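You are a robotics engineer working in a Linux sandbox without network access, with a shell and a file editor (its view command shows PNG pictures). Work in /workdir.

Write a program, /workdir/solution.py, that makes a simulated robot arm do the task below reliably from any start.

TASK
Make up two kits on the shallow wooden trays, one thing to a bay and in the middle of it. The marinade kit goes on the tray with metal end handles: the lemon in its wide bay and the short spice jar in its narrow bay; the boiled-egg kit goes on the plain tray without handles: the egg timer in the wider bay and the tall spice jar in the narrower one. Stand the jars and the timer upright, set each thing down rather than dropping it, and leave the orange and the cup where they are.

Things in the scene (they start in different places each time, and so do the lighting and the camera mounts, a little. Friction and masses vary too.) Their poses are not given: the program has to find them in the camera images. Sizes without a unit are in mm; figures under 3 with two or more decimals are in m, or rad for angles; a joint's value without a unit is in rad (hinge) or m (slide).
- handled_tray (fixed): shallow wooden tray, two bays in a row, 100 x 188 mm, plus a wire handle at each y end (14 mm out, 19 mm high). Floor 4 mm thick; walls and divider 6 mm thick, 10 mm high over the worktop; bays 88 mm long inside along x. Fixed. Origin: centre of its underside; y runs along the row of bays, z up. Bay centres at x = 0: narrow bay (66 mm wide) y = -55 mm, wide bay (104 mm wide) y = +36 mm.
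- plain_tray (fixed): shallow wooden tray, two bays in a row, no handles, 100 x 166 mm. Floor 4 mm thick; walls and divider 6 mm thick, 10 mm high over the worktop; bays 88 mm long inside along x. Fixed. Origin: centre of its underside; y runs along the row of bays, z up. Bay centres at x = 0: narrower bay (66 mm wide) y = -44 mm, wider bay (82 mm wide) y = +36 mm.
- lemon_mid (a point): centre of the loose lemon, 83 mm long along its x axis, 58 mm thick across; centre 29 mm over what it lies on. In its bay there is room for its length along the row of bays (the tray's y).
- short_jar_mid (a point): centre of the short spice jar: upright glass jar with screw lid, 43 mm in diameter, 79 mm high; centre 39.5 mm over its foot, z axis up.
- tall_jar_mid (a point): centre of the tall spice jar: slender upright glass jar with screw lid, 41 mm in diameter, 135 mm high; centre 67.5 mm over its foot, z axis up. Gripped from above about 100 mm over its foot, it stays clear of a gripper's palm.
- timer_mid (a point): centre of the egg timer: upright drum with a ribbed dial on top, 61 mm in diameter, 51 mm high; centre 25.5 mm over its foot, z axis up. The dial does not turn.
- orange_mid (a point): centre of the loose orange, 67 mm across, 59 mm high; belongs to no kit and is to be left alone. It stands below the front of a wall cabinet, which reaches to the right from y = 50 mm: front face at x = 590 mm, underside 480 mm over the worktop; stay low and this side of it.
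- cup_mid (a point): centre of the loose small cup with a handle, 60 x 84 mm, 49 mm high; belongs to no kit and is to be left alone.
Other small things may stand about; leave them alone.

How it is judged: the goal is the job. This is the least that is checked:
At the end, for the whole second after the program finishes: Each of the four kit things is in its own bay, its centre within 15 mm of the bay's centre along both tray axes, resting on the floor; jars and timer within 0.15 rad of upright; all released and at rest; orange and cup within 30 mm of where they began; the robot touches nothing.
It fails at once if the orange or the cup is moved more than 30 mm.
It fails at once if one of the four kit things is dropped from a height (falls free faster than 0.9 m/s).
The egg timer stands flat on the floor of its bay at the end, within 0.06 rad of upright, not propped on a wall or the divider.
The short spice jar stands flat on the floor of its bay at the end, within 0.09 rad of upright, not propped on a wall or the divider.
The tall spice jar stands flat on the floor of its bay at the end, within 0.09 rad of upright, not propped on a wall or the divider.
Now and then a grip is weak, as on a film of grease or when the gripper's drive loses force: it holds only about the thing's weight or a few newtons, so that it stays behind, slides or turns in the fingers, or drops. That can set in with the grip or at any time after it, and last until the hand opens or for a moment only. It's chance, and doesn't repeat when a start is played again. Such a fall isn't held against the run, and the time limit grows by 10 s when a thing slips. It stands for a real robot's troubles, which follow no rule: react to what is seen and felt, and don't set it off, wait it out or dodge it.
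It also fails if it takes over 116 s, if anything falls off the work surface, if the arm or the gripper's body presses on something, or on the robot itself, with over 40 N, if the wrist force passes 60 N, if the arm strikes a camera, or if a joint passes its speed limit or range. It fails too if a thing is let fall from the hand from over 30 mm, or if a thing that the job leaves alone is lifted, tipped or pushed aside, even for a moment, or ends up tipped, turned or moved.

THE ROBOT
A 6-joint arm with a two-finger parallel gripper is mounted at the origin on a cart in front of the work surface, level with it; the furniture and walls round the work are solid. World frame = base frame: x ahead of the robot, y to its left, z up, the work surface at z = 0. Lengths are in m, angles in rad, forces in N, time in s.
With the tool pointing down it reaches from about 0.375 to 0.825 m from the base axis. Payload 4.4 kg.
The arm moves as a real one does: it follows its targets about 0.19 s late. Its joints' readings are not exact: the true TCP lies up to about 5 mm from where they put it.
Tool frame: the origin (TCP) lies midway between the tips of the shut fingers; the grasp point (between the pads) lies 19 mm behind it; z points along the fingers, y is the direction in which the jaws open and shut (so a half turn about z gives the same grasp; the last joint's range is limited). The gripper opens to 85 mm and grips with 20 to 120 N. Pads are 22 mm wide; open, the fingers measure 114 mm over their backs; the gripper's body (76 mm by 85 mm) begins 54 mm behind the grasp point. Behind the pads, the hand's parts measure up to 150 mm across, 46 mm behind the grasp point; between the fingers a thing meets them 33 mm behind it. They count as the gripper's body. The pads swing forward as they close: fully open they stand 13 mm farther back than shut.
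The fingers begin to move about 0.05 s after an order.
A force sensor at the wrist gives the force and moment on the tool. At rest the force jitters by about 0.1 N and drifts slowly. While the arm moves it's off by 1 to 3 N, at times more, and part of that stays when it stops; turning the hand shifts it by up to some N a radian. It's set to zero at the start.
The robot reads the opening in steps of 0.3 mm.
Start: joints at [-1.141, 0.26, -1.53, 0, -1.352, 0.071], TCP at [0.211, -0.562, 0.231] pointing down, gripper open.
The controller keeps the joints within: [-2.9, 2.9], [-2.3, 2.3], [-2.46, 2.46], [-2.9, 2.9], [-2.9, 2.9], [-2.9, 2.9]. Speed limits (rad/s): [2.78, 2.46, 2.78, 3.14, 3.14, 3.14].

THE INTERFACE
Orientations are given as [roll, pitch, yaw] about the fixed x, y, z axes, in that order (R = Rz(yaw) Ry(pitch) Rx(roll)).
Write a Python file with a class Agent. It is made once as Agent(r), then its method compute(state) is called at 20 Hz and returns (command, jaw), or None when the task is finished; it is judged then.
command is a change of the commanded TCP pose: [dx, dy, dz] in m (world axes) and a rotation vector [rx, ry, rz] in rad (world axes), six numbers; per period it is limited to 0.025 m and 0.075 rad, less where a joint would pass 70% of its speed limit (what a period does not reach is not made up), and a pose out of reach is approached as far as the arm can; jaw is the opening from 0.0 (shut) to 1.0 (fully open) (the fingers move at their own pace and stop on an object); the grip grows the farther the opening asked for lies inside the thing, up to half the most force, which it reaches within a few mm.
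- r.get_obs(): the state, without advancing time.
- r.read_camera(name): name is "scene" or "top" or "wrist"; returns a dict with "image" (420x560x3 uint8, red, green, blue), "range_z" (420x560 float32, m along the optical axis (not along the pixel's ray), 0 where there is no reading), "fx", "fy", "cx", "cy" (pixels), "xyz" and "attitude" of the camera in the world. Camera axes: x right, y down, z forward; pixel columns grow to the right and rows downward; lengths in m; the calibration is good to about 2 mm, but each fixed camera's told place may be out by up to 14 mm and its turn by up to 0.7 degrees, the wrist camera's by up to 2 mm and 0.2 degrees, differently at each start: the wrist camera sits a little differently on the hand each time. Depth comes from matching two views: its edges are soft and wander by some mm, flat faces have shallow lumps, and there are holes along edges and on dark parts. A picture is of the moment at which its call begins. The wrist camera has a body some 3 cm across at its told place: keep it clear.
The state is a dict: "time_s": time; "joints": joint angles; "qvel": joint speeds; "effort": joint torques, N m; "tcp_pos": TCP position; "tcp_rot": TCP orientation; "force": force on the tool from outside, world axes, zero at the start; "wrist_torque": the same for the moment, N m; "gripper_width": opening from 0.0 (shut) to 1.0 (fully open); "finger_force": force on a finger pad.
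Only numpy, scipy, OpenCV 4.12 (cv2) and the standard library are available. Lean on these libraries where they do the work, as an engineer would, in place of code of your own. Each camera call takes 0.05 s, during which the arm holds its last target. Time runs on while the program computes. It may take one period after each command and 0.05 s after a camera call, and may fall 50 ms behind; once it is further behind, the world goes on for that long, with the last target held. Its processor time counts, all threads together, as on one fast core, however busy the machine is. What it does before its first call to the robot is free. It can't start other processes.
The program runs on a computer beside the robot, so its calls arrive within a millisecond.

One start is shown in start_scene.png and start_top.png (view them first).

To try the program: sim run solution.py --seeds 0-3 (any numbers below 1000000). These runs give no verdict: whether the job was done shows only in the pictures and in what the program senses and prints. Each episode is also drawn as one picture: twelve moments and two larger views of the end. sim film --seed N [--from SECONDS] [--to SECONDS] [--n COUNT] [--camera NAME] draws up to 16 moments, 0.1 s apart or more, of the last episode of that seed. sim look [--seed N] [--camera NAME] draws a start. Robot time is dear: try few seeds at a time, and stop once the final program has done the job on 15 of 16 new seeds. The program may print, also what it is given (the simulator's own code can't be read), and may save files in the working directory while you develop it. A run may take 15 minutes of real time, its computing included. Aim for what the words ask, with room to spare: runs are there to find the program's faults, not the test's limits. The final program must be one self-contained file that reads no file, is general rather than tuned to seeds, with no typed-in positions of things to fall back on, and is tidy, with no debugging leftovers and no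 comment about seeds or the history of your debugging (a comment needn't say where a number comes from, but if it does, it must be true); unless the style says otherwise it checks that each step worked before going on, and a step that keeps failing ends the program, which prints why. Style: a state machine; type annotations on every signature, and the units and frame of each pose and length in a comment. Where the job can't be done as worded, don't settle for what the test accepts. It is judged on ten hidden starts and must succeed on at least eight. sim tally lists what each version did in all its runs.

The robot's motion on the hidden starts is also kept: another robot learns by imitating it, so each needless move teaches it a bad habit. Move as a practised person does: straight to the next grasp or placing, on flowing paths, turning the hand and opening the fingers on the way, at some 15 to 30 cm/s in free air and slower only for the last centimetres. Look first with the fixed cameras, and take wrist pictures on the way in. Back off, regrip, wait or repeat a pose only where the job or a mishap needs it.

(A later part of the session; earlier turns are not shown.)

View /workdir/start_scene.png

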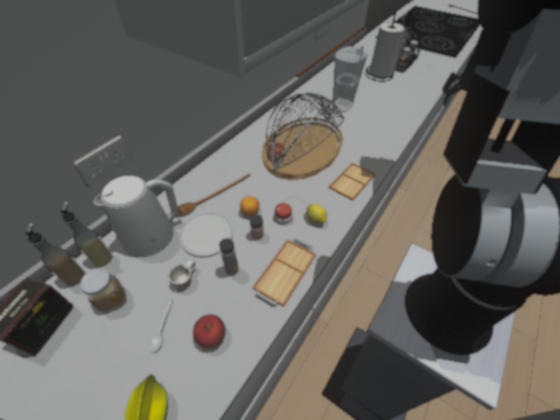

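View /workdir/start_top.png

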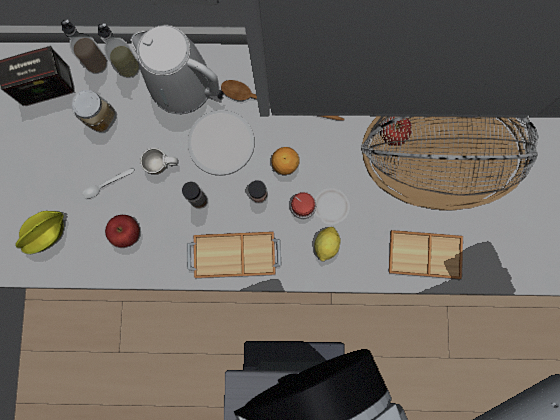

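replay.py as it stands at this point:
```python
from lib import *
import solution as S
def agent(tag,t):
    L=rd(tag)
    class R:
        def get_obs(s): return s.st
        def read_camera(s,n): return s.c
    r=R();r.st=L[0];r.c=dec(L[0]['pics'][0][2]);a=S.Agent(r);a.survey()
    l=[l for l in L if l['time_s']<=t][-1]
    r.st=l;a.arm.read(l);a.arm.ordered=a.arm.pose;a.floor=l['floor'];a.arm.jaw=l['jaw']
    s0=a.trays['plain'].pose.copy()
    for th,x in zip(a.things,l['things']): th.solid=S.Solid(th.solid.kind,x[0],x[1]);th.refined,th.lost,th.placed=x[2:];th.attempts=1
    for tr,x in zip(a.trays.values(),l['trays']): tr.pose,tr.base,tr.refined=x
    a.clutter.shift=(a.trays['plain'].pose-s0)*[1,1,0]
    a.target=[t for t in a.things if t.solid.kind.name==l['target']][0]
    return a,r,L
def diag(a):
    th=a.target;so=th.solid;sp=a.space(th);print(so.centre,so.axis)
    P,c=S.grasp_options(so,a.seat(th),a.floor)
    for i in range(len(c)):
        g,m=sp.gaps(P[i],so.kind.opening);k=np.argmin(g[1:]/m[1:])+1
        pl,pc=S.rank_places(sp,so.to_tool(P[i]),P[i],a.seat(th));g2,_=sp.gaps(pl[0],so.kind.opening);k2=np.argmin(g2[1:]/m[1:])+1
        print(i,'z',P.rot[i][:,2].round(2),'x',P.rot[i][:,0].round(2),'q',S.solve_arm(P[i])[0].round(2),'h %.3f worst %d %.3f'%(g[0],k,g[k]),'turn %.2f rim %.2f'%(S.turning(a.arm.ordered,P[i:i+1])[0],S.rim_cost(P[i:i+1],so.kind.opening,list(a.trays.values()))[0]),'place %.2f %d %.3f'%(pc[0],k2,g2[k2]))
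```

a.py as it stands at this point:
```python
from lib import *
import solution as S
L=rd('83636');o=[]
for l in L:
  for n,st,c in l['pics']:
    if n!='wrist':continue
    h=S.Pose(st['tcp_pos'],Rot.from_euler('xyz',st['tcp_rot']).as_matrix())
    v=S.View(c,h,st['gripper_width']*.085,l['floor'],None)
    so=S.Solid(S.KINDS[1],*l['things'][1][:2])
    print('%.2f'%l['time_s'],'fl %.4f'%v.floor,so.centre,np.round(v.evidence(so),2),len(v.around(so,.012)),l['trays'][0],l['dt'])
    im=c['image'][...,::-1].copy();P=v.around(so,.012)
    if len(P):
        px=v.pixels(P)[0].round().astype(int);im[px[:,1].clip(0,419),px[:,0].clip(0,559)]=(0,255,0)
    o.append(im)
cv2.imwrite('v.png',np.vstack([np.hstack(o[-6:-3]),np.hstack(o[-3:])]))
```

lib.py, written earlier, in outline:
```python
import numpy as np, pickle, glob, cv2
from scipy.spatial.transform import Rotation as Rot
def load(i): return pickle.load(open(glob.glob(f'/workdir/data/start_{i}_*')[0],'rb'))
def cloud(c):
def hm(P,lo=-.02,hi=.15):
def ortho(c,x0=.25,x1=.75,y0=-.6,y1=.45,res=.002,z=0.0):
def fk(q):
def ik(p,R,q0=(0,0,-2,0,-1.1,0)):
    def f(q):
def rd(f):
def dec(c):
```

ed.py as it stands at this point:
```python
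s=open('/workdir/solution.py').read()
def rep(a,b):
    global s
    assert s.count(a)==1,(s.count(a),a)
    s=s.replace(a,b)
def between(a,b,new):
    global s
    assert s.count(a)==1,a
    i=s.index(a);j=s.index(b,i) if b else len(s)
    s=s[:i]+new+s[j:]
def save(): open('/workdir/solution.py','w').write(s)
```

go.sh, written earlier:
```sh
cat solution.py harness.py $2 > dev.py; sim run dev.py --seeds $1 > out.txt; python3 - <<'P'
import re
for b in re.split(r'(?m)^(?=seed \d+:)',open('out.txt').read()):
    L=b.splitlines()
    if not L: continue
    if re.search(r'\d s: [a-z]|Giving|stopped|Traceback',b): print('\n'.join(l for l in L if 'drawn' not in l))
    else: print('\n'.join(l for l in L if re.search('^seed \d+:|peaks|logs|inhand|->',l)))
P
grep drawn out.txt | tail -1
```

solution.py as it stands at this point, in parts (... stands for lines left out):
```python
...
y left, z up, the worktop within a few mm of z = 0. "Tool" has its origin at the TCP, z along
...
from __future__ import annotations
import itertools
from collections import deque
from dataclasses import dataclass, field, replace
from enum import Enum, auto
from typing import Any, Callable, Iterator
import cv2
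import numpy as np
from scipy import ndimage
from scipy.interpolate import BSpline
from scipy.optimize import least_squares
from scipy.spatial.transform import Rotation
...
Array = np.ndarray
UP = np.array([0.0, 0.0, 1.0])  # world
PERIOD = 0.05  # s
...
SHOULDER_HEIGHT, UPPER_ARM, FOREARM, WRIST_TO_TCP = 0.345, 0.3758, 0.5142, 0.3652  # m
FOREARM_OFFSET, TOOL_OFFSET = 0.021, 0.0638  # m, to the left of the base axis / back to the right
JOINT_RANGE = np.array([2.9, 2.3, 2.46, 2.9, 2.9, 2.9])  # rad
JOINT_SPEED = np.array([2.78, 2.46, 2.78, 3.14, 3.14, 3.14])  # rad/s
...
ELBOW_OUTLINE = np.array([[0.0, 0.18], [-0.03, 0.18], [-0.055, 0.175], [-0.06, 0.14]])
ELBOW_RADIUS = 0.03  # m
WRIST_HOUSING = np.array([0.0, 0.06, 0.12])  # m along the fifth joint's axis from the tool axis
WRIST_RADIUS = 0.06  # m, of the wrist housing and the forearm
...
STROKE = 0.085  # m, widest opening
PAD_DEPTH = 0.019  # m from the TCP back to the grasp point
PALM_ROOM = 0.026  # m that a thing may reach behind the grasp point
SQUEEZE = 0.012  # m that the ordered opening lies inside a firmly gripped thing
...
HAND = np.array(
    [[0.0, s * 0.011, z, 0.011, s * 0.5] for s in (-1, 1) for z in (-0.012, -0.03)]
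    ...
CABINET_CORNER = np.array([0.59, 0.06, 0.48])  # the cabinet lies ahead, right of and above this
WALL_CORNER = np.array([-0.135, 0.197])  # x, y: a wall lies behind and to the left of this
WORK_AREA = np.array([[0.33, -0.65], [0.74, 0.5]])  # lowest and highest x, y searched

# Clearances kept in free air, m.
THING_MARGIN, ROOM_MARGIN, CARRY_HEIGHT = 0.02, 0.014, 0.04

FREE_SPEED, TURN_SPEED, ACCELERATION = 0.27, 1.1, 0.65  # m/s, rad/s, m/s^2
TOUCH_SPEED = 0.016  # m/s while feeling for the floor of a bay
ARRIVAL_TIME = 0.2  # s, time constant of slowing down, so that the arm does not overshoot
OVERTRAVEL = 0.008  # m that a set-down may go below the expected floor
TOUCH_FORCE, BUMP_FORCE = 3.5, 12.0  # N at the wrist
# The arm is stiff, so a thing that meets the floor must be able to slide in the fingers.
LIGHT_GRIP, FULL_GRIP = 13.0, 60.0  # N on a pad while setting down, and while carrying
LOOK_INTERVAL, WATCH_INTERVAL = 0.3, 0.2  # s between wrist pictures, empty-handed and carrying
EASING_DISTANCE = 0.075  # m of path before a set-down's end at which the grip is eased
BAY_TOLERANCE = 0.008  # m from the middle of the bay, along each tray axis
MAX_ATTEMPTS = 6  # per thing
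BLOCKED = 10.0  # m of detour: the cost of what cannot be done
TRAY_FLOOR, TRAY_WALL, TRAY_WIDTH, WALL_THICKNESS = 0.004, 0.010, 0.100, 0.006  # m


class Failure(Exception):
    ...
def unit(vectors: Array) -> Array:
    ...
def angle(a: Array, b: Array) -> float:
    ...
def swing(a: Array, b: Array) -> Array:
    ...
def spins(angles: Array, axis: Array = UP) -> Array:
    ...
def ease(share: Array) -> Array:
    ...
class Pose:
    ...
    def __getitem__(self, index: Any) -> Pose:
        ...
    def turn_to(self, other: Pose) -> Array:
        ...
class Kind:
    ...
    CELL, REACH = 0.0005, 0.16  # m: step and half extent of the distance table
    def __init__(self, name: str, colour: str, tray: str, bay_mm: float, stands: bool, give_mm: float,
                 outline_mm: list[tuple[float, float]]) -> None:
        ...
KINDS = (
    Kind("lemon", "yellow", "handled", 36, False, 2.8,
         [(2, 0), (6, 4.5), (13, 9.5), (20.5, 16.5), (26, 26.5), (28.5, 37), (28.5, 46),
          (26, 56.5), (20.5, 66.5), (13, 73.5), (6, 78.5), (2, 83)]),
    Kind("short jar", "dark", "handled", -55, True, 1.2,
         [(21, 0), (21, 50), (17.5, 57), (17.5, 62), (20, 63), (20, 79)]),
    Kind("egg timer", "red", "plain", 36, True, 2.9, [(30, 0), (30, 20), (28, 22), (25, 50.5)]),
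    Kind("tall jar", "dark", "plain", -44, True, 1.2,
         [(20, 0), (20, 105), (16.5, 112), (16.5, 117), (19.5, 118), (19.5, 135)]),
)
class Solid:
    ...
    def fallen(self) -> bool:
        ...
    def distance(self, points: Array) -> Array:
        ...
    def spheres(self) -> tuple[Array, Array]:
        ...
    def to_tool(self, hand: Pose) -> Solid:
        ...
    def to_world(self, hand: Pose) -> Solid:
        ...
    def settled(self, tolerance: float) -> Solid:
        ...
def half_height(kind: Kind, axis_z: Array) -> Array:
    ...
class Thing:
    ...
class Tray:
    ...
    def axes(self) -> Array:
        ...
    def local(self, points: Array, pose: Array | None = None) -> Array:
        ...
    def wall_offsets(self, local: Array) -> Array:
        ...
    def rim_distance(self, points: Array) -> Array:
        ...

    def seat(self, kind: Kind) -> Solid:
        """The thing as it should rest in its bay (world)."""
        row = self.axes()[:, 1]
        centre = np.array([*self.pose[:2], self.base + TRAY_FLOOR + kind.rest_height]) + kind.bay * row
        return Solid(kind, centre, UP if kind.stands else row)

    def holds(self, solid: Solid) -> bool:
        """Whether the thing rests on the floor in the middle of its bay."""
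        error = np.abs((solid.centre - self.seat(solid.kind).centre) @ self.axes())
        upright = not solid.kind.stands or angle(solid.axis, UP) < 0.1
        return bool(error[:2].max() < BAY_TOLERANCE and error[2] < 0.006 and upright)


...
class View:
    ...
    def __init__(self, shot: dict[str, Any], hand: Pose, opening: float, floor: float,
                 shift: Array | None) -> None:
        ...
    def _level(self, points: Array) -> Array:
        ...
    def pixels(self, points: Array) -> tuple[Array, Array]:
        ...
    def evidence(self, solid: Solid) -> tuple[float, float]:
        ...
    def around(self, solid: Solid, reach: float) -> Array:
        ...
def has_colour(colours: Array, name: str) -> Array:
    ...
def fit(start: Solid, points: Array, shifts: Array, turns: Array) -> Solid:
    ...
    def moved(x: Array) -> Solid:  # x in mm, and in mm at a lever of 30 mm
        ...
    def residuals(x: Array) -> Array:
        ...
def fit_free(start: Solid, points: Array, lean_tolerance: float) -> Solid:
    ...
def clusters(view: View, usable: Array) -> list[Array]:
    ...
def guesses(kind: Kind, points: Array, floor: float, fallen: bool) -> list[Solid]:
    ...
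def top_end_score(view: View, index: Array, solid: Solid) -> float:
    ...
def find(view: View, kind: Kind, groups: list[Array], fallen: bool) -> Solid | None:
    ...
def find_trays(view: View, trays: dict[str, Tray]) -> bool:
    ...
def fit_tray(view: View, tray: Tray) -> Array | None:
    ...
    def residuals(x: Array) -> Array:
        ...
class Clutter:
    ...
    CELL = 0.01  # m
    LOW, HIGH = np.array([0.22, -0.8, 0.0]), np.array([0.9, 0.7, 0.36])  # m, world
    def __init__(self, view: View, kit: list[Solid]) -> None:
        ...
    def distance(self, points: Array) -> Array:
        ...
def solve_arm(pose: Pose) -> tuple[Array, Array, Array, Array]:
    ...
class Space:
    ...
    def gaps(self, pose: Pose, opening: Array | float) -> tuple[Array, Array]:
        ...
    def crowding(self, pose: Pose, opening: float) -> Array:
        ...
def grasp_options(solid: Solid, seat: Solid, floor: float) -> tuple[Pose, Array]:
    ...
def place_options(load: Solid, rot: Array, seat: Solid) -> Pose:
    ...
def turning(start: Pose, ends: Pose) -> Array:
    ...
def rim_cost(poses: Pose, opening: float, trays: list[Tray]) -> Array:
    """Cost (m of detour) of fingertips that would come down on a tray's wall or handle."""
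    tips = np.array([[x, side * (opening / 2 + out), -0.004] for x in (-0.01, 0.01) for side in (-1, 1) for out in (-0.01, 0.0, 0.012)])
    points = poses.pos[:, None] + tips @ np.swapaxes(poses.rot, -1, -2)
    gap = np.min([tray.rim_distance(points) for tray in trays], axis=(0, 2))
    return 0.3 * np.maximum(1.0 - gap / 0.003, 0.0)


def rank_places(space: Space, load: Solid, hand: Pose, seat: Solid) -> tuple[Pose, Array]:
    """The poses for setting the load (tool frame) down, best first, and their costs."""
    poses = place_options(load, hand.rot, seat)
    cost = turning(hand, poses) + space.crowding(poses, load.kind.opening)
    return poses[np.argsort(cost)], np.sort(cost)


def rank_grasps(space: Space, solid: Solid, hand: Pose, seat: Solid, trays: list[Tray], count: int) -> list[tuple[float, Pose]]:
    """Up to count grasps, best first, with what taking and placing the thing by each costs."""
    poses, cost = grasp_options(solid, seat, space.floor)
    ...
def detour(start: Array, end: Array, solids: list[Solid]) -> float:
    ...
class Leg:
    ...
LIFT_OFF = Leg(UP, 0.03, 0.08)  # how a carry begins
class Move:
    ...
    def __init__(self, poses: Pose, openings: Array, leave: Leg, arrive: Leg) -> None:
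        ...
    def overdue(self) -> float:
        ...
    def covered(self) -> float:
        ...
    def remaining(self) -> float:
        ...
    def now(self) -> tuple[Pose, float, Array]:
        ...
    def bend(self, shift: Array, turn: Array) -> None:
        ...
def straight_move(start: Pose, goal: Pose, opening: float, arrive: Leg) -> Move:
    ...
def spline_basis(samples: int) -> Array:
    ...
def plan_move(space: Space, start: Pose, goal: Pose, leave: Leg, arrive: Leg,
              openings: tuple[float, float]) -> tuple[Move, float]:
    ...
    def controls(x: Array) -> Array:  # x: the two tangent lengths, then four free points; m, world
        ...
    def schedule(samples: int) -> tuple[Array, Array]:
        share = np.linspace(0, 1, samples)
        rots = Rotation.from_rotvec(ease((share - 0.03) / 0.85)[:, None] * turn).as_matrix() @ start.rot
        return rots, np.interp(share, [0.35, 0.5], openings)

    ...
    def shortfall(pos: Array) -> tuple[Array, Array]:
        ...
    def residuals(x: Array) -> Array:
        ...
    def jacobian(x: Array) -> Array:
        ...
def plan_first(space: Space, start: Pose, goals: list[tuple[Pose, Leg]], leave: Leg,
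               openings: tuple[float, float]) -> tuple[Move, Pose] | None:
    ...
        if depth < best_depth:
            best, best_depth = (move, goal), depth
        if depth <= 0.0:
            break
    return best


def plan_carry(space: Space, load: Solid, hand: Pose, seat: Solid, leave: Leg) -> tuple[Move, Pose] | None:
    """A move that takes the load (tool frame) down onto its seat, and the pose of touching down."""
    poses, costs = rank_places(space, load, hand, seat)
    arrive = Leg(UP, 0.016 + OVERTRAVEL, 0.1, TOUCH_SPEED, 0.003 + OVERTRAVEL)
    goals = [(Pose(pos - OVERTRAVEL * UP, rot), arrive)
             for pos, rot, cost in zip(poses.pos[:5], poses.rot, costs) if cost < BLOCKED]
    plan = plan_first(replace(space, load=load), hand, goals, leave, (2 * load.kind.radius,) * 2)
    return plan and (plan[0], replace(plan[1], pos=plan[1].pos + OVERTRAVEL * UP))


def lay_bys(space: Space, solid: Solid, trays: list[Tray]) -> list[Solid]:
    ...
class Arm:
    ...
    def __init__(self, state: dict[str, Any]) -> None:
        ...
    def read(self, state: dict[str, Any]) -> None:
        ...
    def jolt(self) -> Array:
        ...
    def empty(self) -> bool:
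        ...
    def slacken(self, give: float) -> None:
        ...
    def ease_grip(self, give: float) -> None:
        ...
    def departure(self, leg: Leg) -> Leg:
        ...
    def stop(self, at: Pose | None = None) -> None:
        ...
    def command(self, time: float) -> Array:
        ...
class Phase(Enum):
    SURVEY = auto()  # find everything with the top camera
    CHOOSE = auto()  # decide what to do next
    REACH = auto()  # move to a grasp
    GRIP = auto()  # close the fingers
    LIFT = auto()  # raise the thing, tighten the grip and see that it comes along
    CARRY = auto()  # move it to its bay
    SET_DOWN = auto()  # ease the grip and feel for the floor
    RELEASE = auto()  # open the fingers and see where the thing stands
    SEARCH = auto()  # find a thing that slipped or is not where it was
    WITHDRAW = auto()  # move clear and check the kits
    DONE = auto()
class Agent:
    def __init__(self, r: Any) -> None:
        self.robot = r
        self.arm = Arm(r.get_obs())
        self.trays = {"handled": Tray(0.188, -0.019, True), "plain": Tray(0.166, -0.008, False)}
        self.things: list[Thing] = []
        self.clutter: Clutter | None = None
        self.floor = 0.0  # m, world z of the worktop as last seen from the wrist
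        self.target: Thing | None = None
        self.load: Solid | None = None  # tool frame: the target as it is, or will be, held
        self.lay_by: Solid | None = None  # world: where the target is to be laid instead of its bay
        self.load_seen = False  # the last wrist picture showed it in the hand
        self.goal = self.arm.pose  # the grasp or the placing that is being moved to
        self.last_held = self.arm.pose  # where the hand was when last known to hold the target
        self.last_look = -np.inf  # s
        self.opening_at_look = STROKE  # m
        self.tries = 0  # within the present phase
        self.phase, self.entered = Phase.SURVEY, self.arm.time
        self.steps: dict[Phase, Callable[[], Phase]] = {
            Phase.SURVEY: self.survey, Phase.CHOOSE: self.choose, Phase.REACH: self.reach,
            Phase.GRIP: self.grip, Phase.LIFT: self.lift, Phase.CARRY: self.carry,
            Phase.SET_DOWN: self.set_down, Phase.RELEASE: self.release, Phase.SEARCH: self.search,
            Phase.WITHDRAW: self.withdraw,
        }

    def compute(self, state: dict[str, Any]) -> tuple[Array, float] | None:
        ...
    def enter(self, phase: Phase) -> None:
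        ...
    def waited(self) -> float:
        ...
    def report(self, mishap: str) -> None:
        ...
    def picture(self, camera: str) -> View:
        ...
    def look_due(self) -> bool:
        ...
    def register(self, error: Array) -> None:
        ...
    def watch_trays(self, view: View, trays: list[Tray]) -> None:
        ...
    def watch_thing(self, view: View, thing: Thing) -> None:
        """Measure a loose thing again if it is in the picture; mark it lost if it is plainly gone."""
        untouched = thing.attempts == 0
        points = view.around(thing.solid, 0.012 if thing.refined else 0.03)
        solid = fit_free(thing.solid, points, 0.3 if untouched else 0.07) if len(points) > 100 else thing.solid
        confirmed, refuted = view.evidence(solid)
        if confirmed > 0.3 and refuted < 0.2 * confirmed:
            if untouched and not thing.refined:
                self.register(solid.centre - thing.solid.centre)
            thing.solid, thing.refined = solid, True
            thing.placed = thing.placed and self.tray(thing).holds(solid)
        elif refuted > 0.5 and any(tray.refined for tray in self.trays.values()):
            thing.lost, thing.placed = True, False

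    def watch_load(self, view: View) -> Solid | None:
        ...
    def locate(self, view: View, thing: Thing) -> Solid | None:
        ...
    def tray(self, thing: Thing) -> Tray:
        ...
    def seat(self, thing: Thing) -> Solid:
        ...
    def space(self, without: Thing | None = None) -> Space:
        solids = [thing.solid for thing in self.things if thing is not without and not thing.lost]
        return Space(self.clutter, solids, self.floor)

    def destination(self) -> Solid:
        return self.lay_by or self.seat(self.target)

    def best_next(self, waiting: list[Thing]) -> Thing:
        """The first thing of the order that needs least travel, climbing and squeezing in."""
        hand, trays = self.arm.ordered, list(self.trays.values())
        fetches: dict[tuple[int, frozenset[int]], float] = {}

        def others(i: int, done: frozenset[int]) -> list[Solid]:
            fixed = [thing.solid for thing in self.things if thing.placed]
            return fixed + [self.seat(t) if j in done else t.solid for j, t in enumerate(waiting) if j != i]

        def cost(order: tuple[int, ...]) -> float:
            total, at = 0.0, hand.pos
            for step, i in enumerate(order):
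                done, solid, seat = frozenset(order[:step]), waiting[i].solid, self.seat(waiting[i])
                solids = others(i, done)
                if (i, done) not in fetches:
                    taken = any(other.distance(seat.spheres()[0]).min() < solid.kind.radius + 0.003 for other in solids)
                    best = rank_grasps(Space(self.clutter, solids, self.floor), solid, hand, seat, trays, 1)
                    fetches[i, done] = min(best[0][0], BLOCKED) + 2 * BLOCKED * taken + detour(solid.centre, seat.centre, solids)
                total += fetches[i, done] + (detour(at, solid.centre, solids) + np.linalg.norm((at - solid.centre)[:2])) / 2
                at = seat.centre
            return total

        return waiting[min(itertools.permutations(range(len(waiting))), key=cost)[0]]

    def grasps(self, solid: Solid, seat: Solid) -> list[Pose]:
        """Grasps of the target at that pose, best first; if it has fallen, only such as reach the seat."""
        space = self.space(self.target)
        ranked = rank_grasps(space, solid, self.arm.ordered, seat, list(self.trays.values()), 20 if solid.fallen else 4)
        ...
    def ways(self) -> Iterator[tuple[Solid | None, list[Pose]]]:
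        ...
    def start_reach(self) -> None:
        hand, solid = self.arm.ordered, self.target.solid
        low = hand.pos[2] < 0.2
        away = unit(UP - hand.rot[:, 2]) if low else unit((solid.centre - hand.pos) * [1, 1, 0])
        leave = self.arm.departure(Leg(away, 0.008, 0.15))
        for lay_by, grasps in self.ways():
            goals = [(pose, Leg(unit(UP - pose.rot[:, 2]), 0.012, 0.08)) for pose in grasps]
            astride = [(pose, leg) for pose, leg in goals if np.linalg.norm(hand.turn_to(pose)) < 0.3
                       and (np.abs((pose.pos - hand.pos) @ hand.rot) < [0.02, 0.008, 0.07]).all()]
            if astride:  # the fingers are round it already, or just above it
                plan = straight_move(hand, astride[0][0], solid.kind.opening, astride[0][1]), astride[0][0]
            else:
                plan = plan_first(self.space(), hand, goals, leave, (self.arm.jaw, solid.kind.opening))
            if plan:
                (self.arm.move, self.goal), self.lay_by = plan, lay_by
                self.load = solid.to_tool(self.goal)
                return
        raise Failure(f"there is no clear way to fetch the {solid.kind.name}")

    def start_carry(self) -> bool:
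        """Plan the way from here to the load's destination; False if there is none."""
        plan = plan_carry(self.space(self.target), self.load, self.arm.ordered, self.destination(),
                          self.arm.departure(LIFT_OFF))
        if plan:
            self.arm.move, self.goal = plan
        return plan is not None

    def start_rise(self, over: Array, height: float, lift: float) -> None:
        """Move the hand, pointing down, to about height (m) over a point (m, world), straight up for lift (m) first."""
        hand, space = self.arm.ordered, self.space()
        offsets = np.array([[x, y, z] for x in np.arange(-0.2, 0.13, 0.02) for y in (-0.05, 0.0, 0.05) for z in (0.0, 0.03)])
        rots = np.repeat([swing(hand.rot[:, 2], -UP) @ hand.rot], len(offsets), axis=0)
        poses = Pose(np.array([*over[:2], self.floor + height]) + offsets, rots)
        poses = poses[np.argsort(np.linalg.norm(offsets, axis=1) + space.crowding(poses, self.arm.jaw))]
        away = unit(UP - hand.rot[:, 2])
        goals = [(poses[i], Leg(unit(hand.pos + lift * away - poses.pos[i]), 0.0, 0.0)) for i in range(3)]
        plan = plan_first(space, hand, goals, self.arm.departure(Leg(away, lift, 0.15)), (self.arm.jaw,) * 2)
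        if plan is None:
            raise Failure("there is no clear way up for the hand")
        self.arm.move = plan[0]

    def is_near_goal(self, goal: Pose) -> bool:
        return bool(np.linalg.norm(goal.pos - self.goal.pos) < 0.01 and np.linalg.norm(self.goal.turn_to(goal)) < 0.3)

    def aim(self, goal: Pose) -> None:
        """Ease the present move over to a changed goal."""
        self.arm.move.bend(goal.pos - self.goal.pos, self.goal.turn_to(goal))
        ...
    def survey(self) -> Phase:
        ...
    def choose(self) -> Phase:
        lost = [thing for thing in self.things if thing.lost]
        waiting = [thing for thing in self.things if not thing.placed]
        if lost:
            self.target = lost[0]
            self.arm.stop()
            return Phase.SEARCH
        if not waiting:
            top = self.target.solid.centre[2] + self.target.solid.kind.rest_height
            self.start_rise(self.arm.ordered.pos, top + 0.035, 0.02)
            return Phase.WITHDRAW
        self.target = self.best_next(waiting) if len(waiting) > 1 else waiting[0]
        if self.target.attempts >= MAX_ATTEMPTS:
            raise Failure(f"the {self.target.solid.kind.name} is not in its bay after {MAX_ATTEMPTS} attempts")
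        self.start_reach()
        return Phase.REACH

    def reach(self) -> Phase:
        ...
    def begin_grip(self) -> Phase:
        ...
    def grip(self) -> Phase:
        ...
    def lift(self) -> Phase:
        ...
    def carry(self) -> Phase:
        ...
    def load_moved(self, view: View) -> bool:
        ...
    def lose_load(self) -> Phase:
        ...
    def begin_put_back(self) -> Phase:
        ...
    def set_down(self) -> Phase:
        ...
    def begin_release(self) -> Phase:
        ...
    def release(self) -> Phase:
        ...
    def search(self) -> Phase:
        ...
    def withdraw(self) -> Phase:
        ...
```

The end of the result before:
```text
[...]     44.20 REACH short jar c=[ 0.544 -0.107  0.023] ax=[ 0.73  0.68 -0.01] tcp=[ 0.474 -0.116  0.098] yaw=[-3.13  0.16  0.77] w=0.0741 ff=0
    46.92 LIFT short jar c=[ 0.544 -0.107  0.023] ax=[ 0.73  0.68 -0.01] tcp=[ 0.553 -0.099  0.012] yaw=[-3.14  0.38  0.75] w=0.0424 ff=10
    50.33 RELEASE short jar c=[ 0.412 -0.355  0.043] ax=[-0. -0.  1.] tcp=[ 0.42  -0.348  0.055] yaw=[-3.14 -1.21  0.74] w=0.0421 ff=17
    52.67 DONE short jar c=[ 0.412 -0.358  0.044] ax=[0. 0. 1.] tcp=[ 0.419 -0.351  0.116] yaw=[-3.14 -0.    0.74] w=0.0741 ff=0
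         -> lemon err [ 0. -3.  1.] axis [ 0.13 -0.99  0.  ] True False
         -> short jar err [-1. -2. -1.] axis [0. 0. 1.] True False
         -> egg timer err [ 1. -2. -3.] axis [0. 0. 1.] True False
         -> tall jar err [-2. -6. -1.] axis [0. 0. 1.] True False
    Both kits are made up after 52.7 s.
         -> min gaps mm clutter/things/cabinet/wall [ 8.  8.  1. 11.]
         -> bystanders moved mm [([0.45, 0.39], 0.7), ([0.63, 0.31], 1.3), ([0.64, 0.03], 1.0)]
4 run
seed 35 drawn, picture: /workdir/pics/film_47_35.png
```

```bash
cd /workdir; cat > a.py <<'E'
from replay import *
a,r,L=agent('77890',30)
for l in L[::2]:
    p=S.Pose(l['tcp_pos'],Rot.from_euler('xyz',l['tcp_rot']).as_matrix())
    k=[k for k in S.KINDS if k.name==l['target']][0]
    ld=S.Solid(k,*l['load']) if l['phase'] in('LIFT','CARRY','SET_DOWN') else None
    g=S.Space(a.clutter,[],l['floor'],ld).gaps(p,l['gripper_width']*.085)[0]
    if g[1:-18].min()<.006: print(l['time_s'],l['phase'],l['tcp_pos'],g[1:-18].argmin(),g[1:-18].min(),l['force'])
E
python3 a.py; sim film --seed 34 --from 46.5 --to 49.5 --n 8 --camera scene
```

```text
47.275 REACH [ 0.5193 -0.2351  0.0239] 2 0.0011077919851130782 [ 1.4546  0.17   -0.7202]
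47.375 REACH [ 0.5208 -0.2367  0.016 ] 2 -0.0009217656552332181 [ 0.8437  0.7368 -1.1698]
47.475 REACH [ 0.5227 -0.2368  0.0132] 2 -0.0011804397723466867 [ 1.0919  0.8561 -0.6104]
47.575 REACH [ 0.5254 -0.2371  0.0132] 2 -0.001598459129606978 [ 1.6521  0.3058 -0.1905]
47.675 REACH [ 0.5271 -0.2373  0.0131] 2 -0.002686595257648486 [1.3719 0.5405 0.0791]
47.775 GRIP [ 0.5273 -0.2371  0.0119] 2 -0.0027548642442095927 [ 1.2505  0.5776 -0.0453]
47.875 GRIP [ 0.5266 -0.2367  0.0102] 2 -0.000969352643374808 [ 1.1562  0.5657 -0.6332]
47.975 GRIP [ 0.5261 -0.2365  0.0091] 2 -0.0019646811211142014 [1.2562 0.5454 0.0864]
48.075 GRIP [ 0.526  -0.2364  0.0088] 2 -0.006334517651462932 [1.4043 0.4342 0.0236]
48.175 GRIP [ 0.526  -0.2364  0.0088] 2 -0.006851621657350463 [ 1.2926  0.5612 -0.0654]
48.275 LIFT [ 0.5261 -0.2365  0.0089] 19 -0.008254132454831756 [-4.1642  2.9024  8.3419]
48.375 LIFT [ 0.5264 -0.2366  0.0091] 19 -0.00863587949552476 [ 1.2845  0.4448 -1.6207]
48.475 LIFT [ 0.5267 -0.2368  0.0094] 19 -0.008935051203074302 [ 1.6697  0.4301 -2.2213]
48.575 LIFT [ 0.5247 -0.2361  0.013 ] 2 -0.008540638934434696 [ 0.9758  0.7927 -3.0004]
48.675 CARRY [ 0.525  -0.2361  0.0218] 2 -0.006014960877490234 [ 1.856   1.0408 -1.354 ]
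48.825 CARRY [ 0.528  -0.2375  0.0377] 20 0.003605134800615962 [ 1.      0.4883 -1.926 ]
picture: /workdir/pics/part_0_34.png
```

```bash
cd /workdir; cat > orange.py <<'E'
from lib import *
for f in sorted(glob.glob('logs/*.pkl')):
    T=[dec(c) for l in rd(f[-12:-4]) for n,_,c in l['pics'] if n=='top']
    if len(T)<2: continue
    a,b=T[0],T[-1];P=cloud(a);out=[]
    for xy in((.635,.02),(.61,.33)):
        m=(np.linalg.norm(np.nan_to_num(P[...,:2])-xy,axis=-1)<.06)&(np.nan_to_num(P[...,2])>.03)
        v,u=np.array(np.nonzero(m)).mean(1).astype(int);g=lambda c:cv2.cvtColor(c['image'],cv2.COLOR_RGB2GRAY).astype('f4')[v-22:v+22,u-22:u+22]
        (dx,dy),r=cv2.phaseCorrelate(g(a),g(b),cv2.createHanningWindow((44,44),cv2.CV_32F));out.append('%.1fmm(q%.2f)'%(np.hypot(dx,dy)*2.2,r))
    print(f[-12:],out)
E
python3 orange.py
python3 - <<'E'
from ed import *
rep("0.27, 1.1, 0.65","0.27, 1.25, 0.65")
rep("BAY_TOLERANCE = 0.008  # m from the middle of the bay, along each tray axis","""# m from the middle of the bay along each tray axis: on release, and seen later from elsewhere.
BAY_TOLERANCE, LATER_TOLERANCE = 0.008, 0.012""")
rep("def holds(self, solid: Solid) -> bool:\n        \"\"\"Whether the thing rests on the floor in the middle of its bay.","def holds(self, solid: Solid, tolerance: float = BAY_TOLERANCE) -> bool:\n        \"\"\"Whether the thing rests on the floor, within the tolerance (m) of the middle of its bay.")
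rep("error[:2].max() < BAY_TOLERANCE","error[:2].max() < tolerance")
rep("thing.placed and self.tray(thing).holds(solid)","thing.placed and self.tray(thing).holds(solid, LATER_TOLERANCE)")
rep('''        rots = Rotation.from_rotvec(ease((share - 0.03) / 0.85)[:, None] * turn).as_matrix() @ start.rot
''','''        rate = np.interp(share, [0.02, 0.16, 0.76, 0.92], [0.0, 1.0, 1.0, 0.0])
        rots = Rotation.from_rotvec(np.outer(np.cumsum(rate) / rate.sum(), turn)).as_matrix() @ start.rot
''')
rep('''def rank_places(space: Space, load: Solid, hand: Pose, seat: Solid) -> tuple[Pose, Array]:
    """The poses for setting the load (tool frame) down, best first, and their costs."""
    poses = place_options(load, hand.rot, seat)
    cost = turning(hand, poses) + space.crowding(poses, load.kind.opening)
''','''def rank_places(space: Space, load: Solid, hand: Pose, seat: Solid, onward: Pose | None = None) -> tuple[Pose, Array]:
    """The poses for setting the load (tool frame) down, best first, and their costs.

    If the grasp after it is given, part of the turn towards that is made with the load.
    """
    poses = place_options(load, hand.rot, seat)
    cost = turning(hand, poses) + space.crowding(poses, load.kind.opening)
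    if onward is not None:
        cost += 0.12 * Rotation.from_matrix(poses.rot @ onward.rot.T).magnitude() ** 2
''')
rep('''def plan_carry(space: Space, load: Solid, hand: Pose, seat: Solid, leave: Leg) -> tuple[Move, Pose] | None:''','''def plan_carry(space: Space, load: Solid, hand: Pose, seat: Solid, leave: Leg,
               onward: Pose | None = None) -> tuple[Move, Pose] | None:''')
rep("poses, costs = rank_places(space, load, hand, seat)","poses, costs = rank_places(space, load, hand, seat, onward)")
rep('''                          self.arm.departure(LIFT_OFF))
''','''                          self.arm.departure(LIFT_OFF), self.onward)
''')
rep('''    def best_next(self, waiting: list[Thing]) -> Thing:
        """The first thing of the order that''','''    def best_order(self, waiting: list[Thing]) -> list[Thing]:
        """The order of fetching that''')
rep("return waiting[min(itertools.permutations(range(len(waiting))), key=cost)[0]]","return [waiting[i] for i in min(itertools.permutations(range(len(waiting))), key=cost)]")
rep('''        self.target = self.best_next(waiting) if len(waiting) > 1 else waiting[0]
''','''        self.target, *later = self.best_order(waiting) if len(waiting) > 1 else waiting
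        self.onward = None
        if later and not later[0].solid.kind.stands:  # round things can be taken with any turn of the hand
            self.onward = rank_grasps(self.space(later[0]), later[0].solid, self.arm.ordered,
                                      self.seat(later[0]), list(self.trays.values()), 2)[0][1]
''')
rep('''        self.load_seen = False''','''        self.onward: Pose | None = None  # the grasp after the target's, if its turn is not free
        self.load_seen = False''')
between("        away = unit(UP - hand.rot[:, 2])\n        goals","    def is_near_goal",'''        goals = [(poses[i], Leg(unit(hand.pos - poses.pos[i]), 0.0, 0.0)) for i in range(3)]
        for leave in (Leg(unit(UP - hand.rot[:, 2]), lift, 0.15), Leg(UP, lift / 4, 0.15)):
            plan = plan_first(space, hand, goals, self.arm.departure(leave), (self.arm.jaw,) * 2)
            if plan:
                self.arm.move = plan[0]
                return
        raise Failure("there is no clear way up for the hand")

''')
save()
E
rm logs/*; sh go.sh 40-43 2>/dev/null | cut -c1-150; python3 orange.py
cat > plot.py <<'E'
from lib import *
o=[]
col={'REACH':(255,120,0),'CARRY':(0,0,255),'SET_DOWN':(0,160,255),'LIFT':(0,160,0)}
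for f in sorted(glob.glob('logs/*.pkl'))[:4]:
    L=rd(f[-12:-4]);top=ortho(dec(L[0]['pics'][0][2]),.2,.7,-.6,.35,.002);side=np.full((150,top.shape[1],3),255,'uint8');sp=np.full((400,900,3),255,'uint8')
    t=np.array([l['time_s'] for l in L]);P=np.array([l['tcp_pos'] for l in L]);v=np.linalg.norm(np.diff(P,axis=0),axis=1)/np.diff(t);yaw=[l['tcp_rot'][2] for l in L]
    for k in (.1,.2,.3): sp[int(399-k*1000)]=200
    for i in range(len(L)-1):
        c=col.get(L[i]['phase'],(0,0,0));u=lambda p:int((.35-p[1])*500)
        cv2.line(top,(u(P[i]),int((.7-P[i,0])*500)),(u(P[i+1]),int((.7-P[i+1,0])*500)),c,1)
        cv2.line(side,(u(P[i]),int(149-P[i,2]*500)),(u(P[i+1]),int(149-P[i+1,2]*500)),c,1)
        if i: cv2.line(sp,(int(t[i-1]*30),int(399-v[i-1]*1000)),(int(t[i]*30),int(399-v[i]*1000)),c,1);cv2.circle(sp,(int(t[i]*30),int(60-yaw[i]*25)),1,(150,150,150))
    o.append(np.hstack([np.vstack([top[:250],side]),sp]))
cv2.imwrite('v.png',np.vstack(o))
E
python3 plot.py
```

View /workdir/v.png

```text
60955556.pkl ['1.7mm(q0.79)', '1.5mm(q1.02)']
42045056.pkl ['1.7mm(q0.73)', '1.4mm(q0.99)']
24977890.pkl ['1.3mm(q0.82)', '1.6mm(q1.02)']
seed 40: ran (26.27 s, 0.37 s of it while the program computed)
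  peaks (forces smoothed over 0.04 s; joint_speed as a share of its limit): {'wrist_N': 24.43, 'joint_speed': 0.52}
    /workdir/logs/1799223880372986157.pkl
         -> lemon err [1. 0. 0.] axis [-0.15 -0.99  0.  ] True False
         -> short jar err [ 3. -3. -2.] axis [0. 0. 1.] True False
         -> egg timer err [ 0. -2. -2.] axis [0. 0. 1.] True False
         -> tall jar err [ 1.  0. -2.] axis [0. 0. 1.] True False
         -> min gaps mm clutter/things/cabinet/wall [37. 19. 12. 21.]
         -> bystanders moved mm [([0.45, 0.41], 0.8), ([0.62, 0.34], 1.9), ([0.63, 0.02], 0.8)]
seed 41: ran (26.22 s, 0.42 s of it while the program computed)
  peaks (forces smoothed over 0.04 s; joint_speed as a share of its limit): {'wrist_N': 29.08, 'joint_speed': 0.52}
    /workdir/logs/1799223880493944917.pkl
         -> lemon err [-2. -1.  0.] axis [-0.09  1.    0.  ] True False
         -> short jar err [-1.  0. -1.] axis [0. 0. 1.] True False
         -> egg timer err [ 0. -1. -2.] axis [0. 0. 1.] True False
         -> tall jar err [-1. -1. -1.] axis [0. 0. 1.] True False
         -> min gaps mm clutter/things/cabinet/wall [37. 15. 22. 26.]
         -> bystanders moved mm [([0.45, 0.4], 0.7), ([0.61, 0.34], 0.4), ([0.64, 0.01], 0.4)]
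seed 42: ran (26.16 s, 0.36 s of it while the program computed)
  peaks (forces smoothed over 0.04 s; joint_speed as a share of its limit): {'wrist_N': 35.94, 'joint_speed': 0.52}
    /workdir/logs/1799223880275817832.pkl
         -> lemon err [ 1. -2.  0.] axis [ 0.09 -1.    0.  ] True False
         -> short jar err [ 1. -1. -2.] axis [0. 0. 1.] True False
         -> egg timer err [ 1. -2. -2.] axis [0. 0. 1.] True False
         -> tall jar err [ 2. -2. -1.] axis [0. 0. 1.] True False
         -> min gaps mm clutter/things/cabinet/wall [25. 14. 15. 25.]
         -> bystanders moved mm [([0.46, 0.41], 0.9), ([0.64, 0.35], 1.5), ([0.64, 0.01], 0.8)]
seed 43: ran (26.25 s, 0.35 s of it while the program computed)
  peaks (forces smoothed over 0.04 s; joint_speed as a share of its limit): {'wrist_N': 35.17, 'joint_speed': 0.44}
    /workdir/logs/1799223880323588604.pkl
         -> lemon err [-2. -1.  0.] axis [-0.08  1.    0.  ] True False
         -> short jar err [-2. -6. -2.] axis [0. 0. 1.] True False
         -> egg timer err [-1. -2. -3.] axis [0. 0. 1.] True False
         -> tall jar err [ 0. -1. -1.] axis [0. 0. 1.] True False
         -> min gaps mm clutter/things/cabinet/wall [39. 15. 13. 24.]
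         -> bystanders moved mm [([0.45, 0.4], 0.8), ([0.61, 0.34], 1.3), ([0.62, 0.03], 0.9)]
seed 43 drawn, picture: /workdir/pics/film_51_43.png
75817832.pkl ['170.8mm(q-0.00)', '1.6mm(q0.98)']
23588604.pkl ['3.2mm(q0.43)', '1.6mm(q0.99)']
72986157.pkl ['1.5mm(q1.01)', '1.5mm(q1.00)']
93944917.pkl ['1.9mm(q0.80)', '1.6mm(q1.01)']
```

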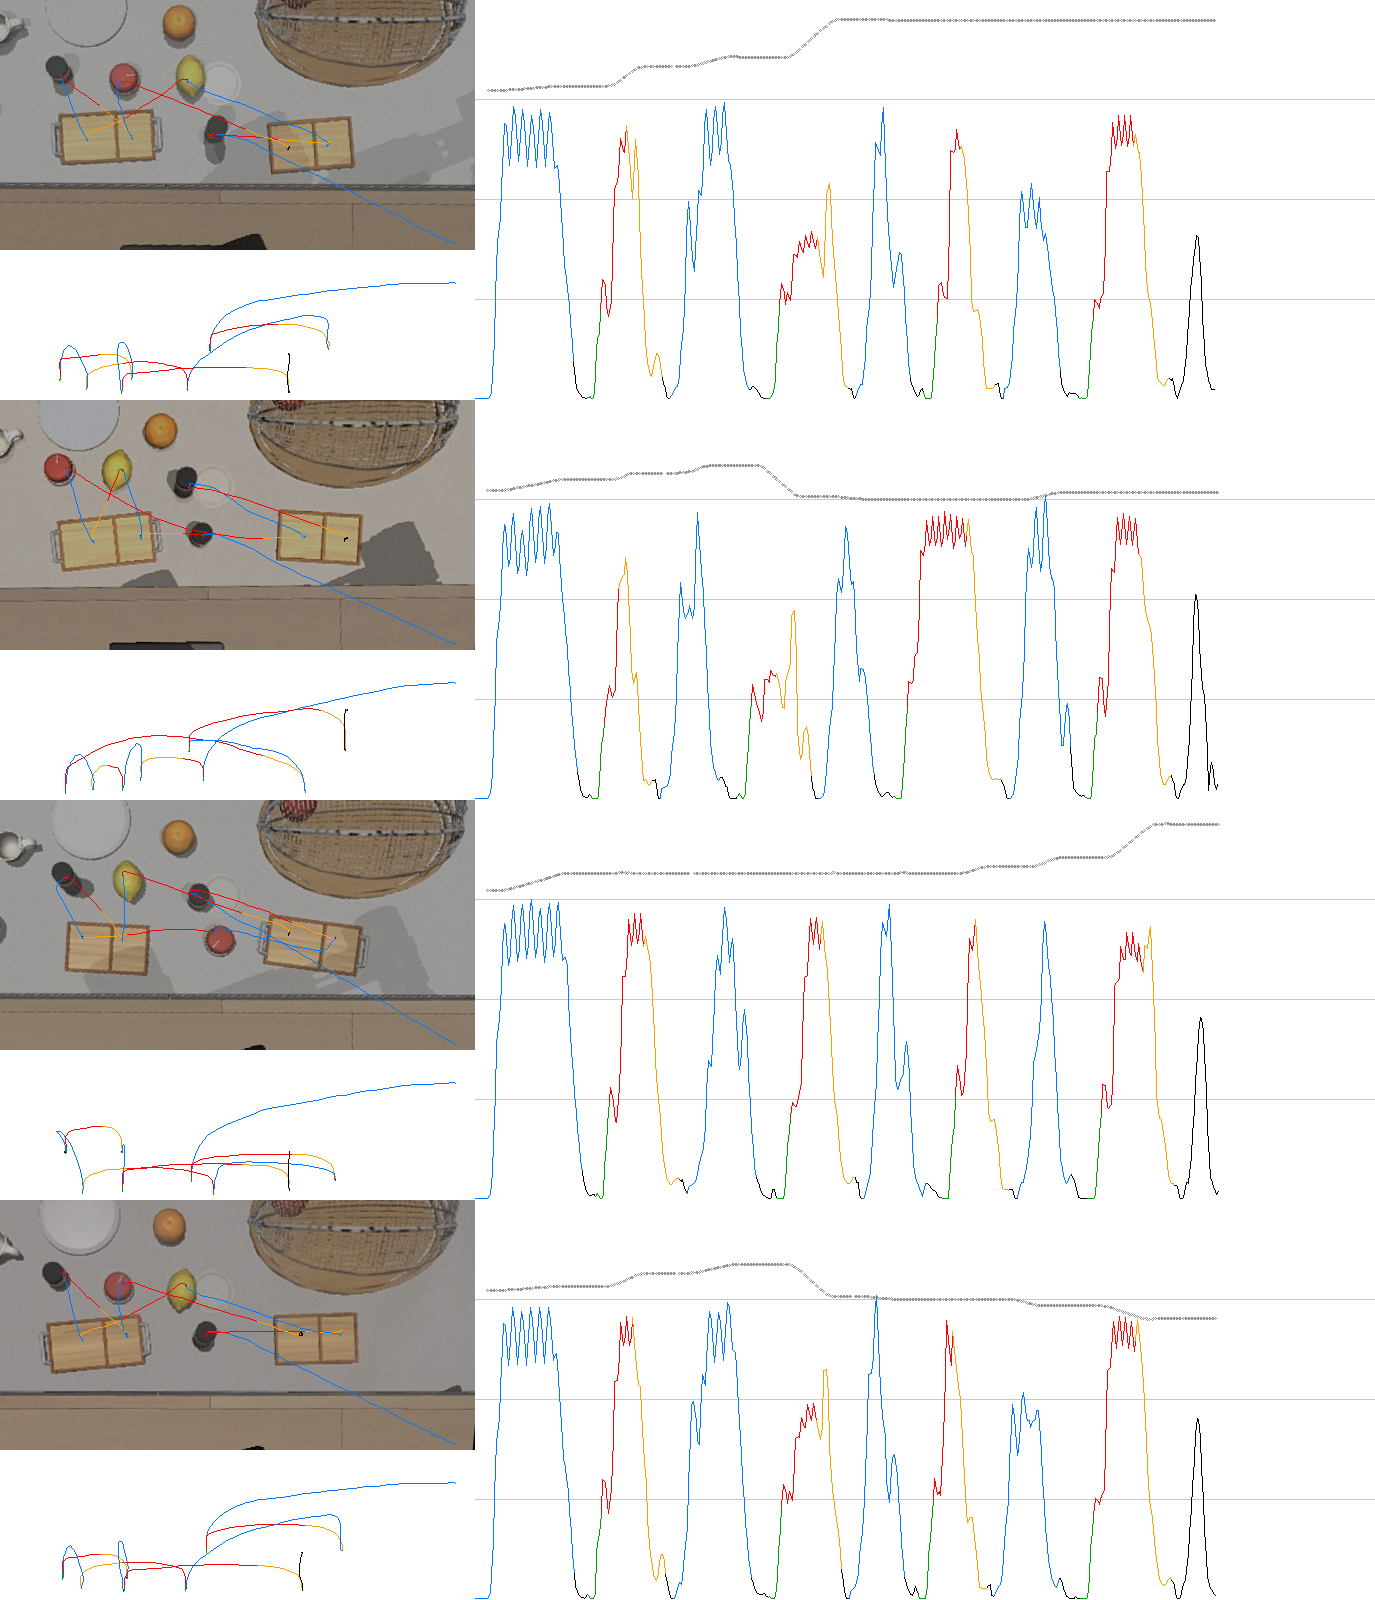

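```bash
cd /workdir; cat > stats.py <<'E'
from lib import *
import itertools
for f in sorted(glob.glob('logs/*.pkl')):
    L=rd(f[-12:-4]);out=[]
    for i in range(1,len(L)):
        if L[i]['phase']=='LIFT' and L[i-1]['phase']=='GRIP':
            b=L[i-5]['force'];g=max(np.linalg.norm(l['force']-b) for l in L[i-4:i+6]);s='%s g%.0f'%(L[i]['target'][:5],g)
        if L[i]['phase']=='RELEASE' and L[i-1]['phase']=='SET_DOWN':
            b=L[i-4]['force'];j=i-1
            while L[j]['phase']=='SET_DOWN': j-=1
            out.append(s+' | ffmin %.0f ff %.0f F %.0f ab %.1f v%.0f T%.1f'%(min(l['finger_force'] for l in L[j:i]),L[i]['finger_force'],max(np.linalg.norm(l['force']-b) for l in L[i-1:i+3]),(L[i]['tcp_pos'][2]-L[i]['goal'][2])*1e3,(L[i-2]['tcp_pos'][2]-L[i-1]['tcp_pos'][2])*2e4,L[i]['time_s']-L[j]['time_s']))
    print(f[-12:],'maxdt %.0f'%(1e3*max(l['dt'] for l in L[1:])));print('   '+'\n   '.join(out))
E
python3 stats.py
```

```text
75817832.pkl maxdt 142
   tall  g15 | ffmin 13 ff 14 F 20 ab -0.9 v32 T1.2
   lemon g26 | ffmin 18 ff 19 F 26 ab 1.3 v7 T1.1
   short g36 | ffmin 9 ff 10 F 16 ab -1.5 v12 T1.2
   egg t g23 | ffmin 16 ff 17 F 27 ab -1.4 v21 T1.2
23588604.pkl maxdt 162
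   short g36 | ffmin 9 ff 10 F 16 ab 0.6 v17 T1.2
   lemon g12 | ffmin 14 ff 15 F 23 ab 0.1 v41 T1.2
   egg t g19 | ffmin 16 ff 18 F 30 ab -1.3 v20 T1.2
   tall  g10 | ffmin 14 ff 15 F 22 ab -0.3 v22 T1.1
72986157.pkl maxdt 165
   short g17 | ffmin 9 ff 10 F 17 ab -0.5 v21 T1.2
   egg t g25 | ffmin 14 ff 14 F 32 ab -1.2 v21 T1.2
   tall  g14 | ffmin 13 ff 14 F 24 ab -1.2 v6 T1.2
   lemon g23 | ffmin 15 ff 16 F 25 ab 0.8 v15 T1.1
93944917.pkl maxdt 136
   tall  g7 | ffmin 14 ff 16 F 25 ab -0.5 v36 T1.1
   lemon g22 | ffmin 17 ff 18 F 27 ab 4.7 v44 T0.9
   short g29 | ffmin 9 ff 10 F 16 ab -0.8 v6 T1.2
   egg t g18 | ffmin 16 ff 19 F 31 ab -1.2 v21 T1.2
```

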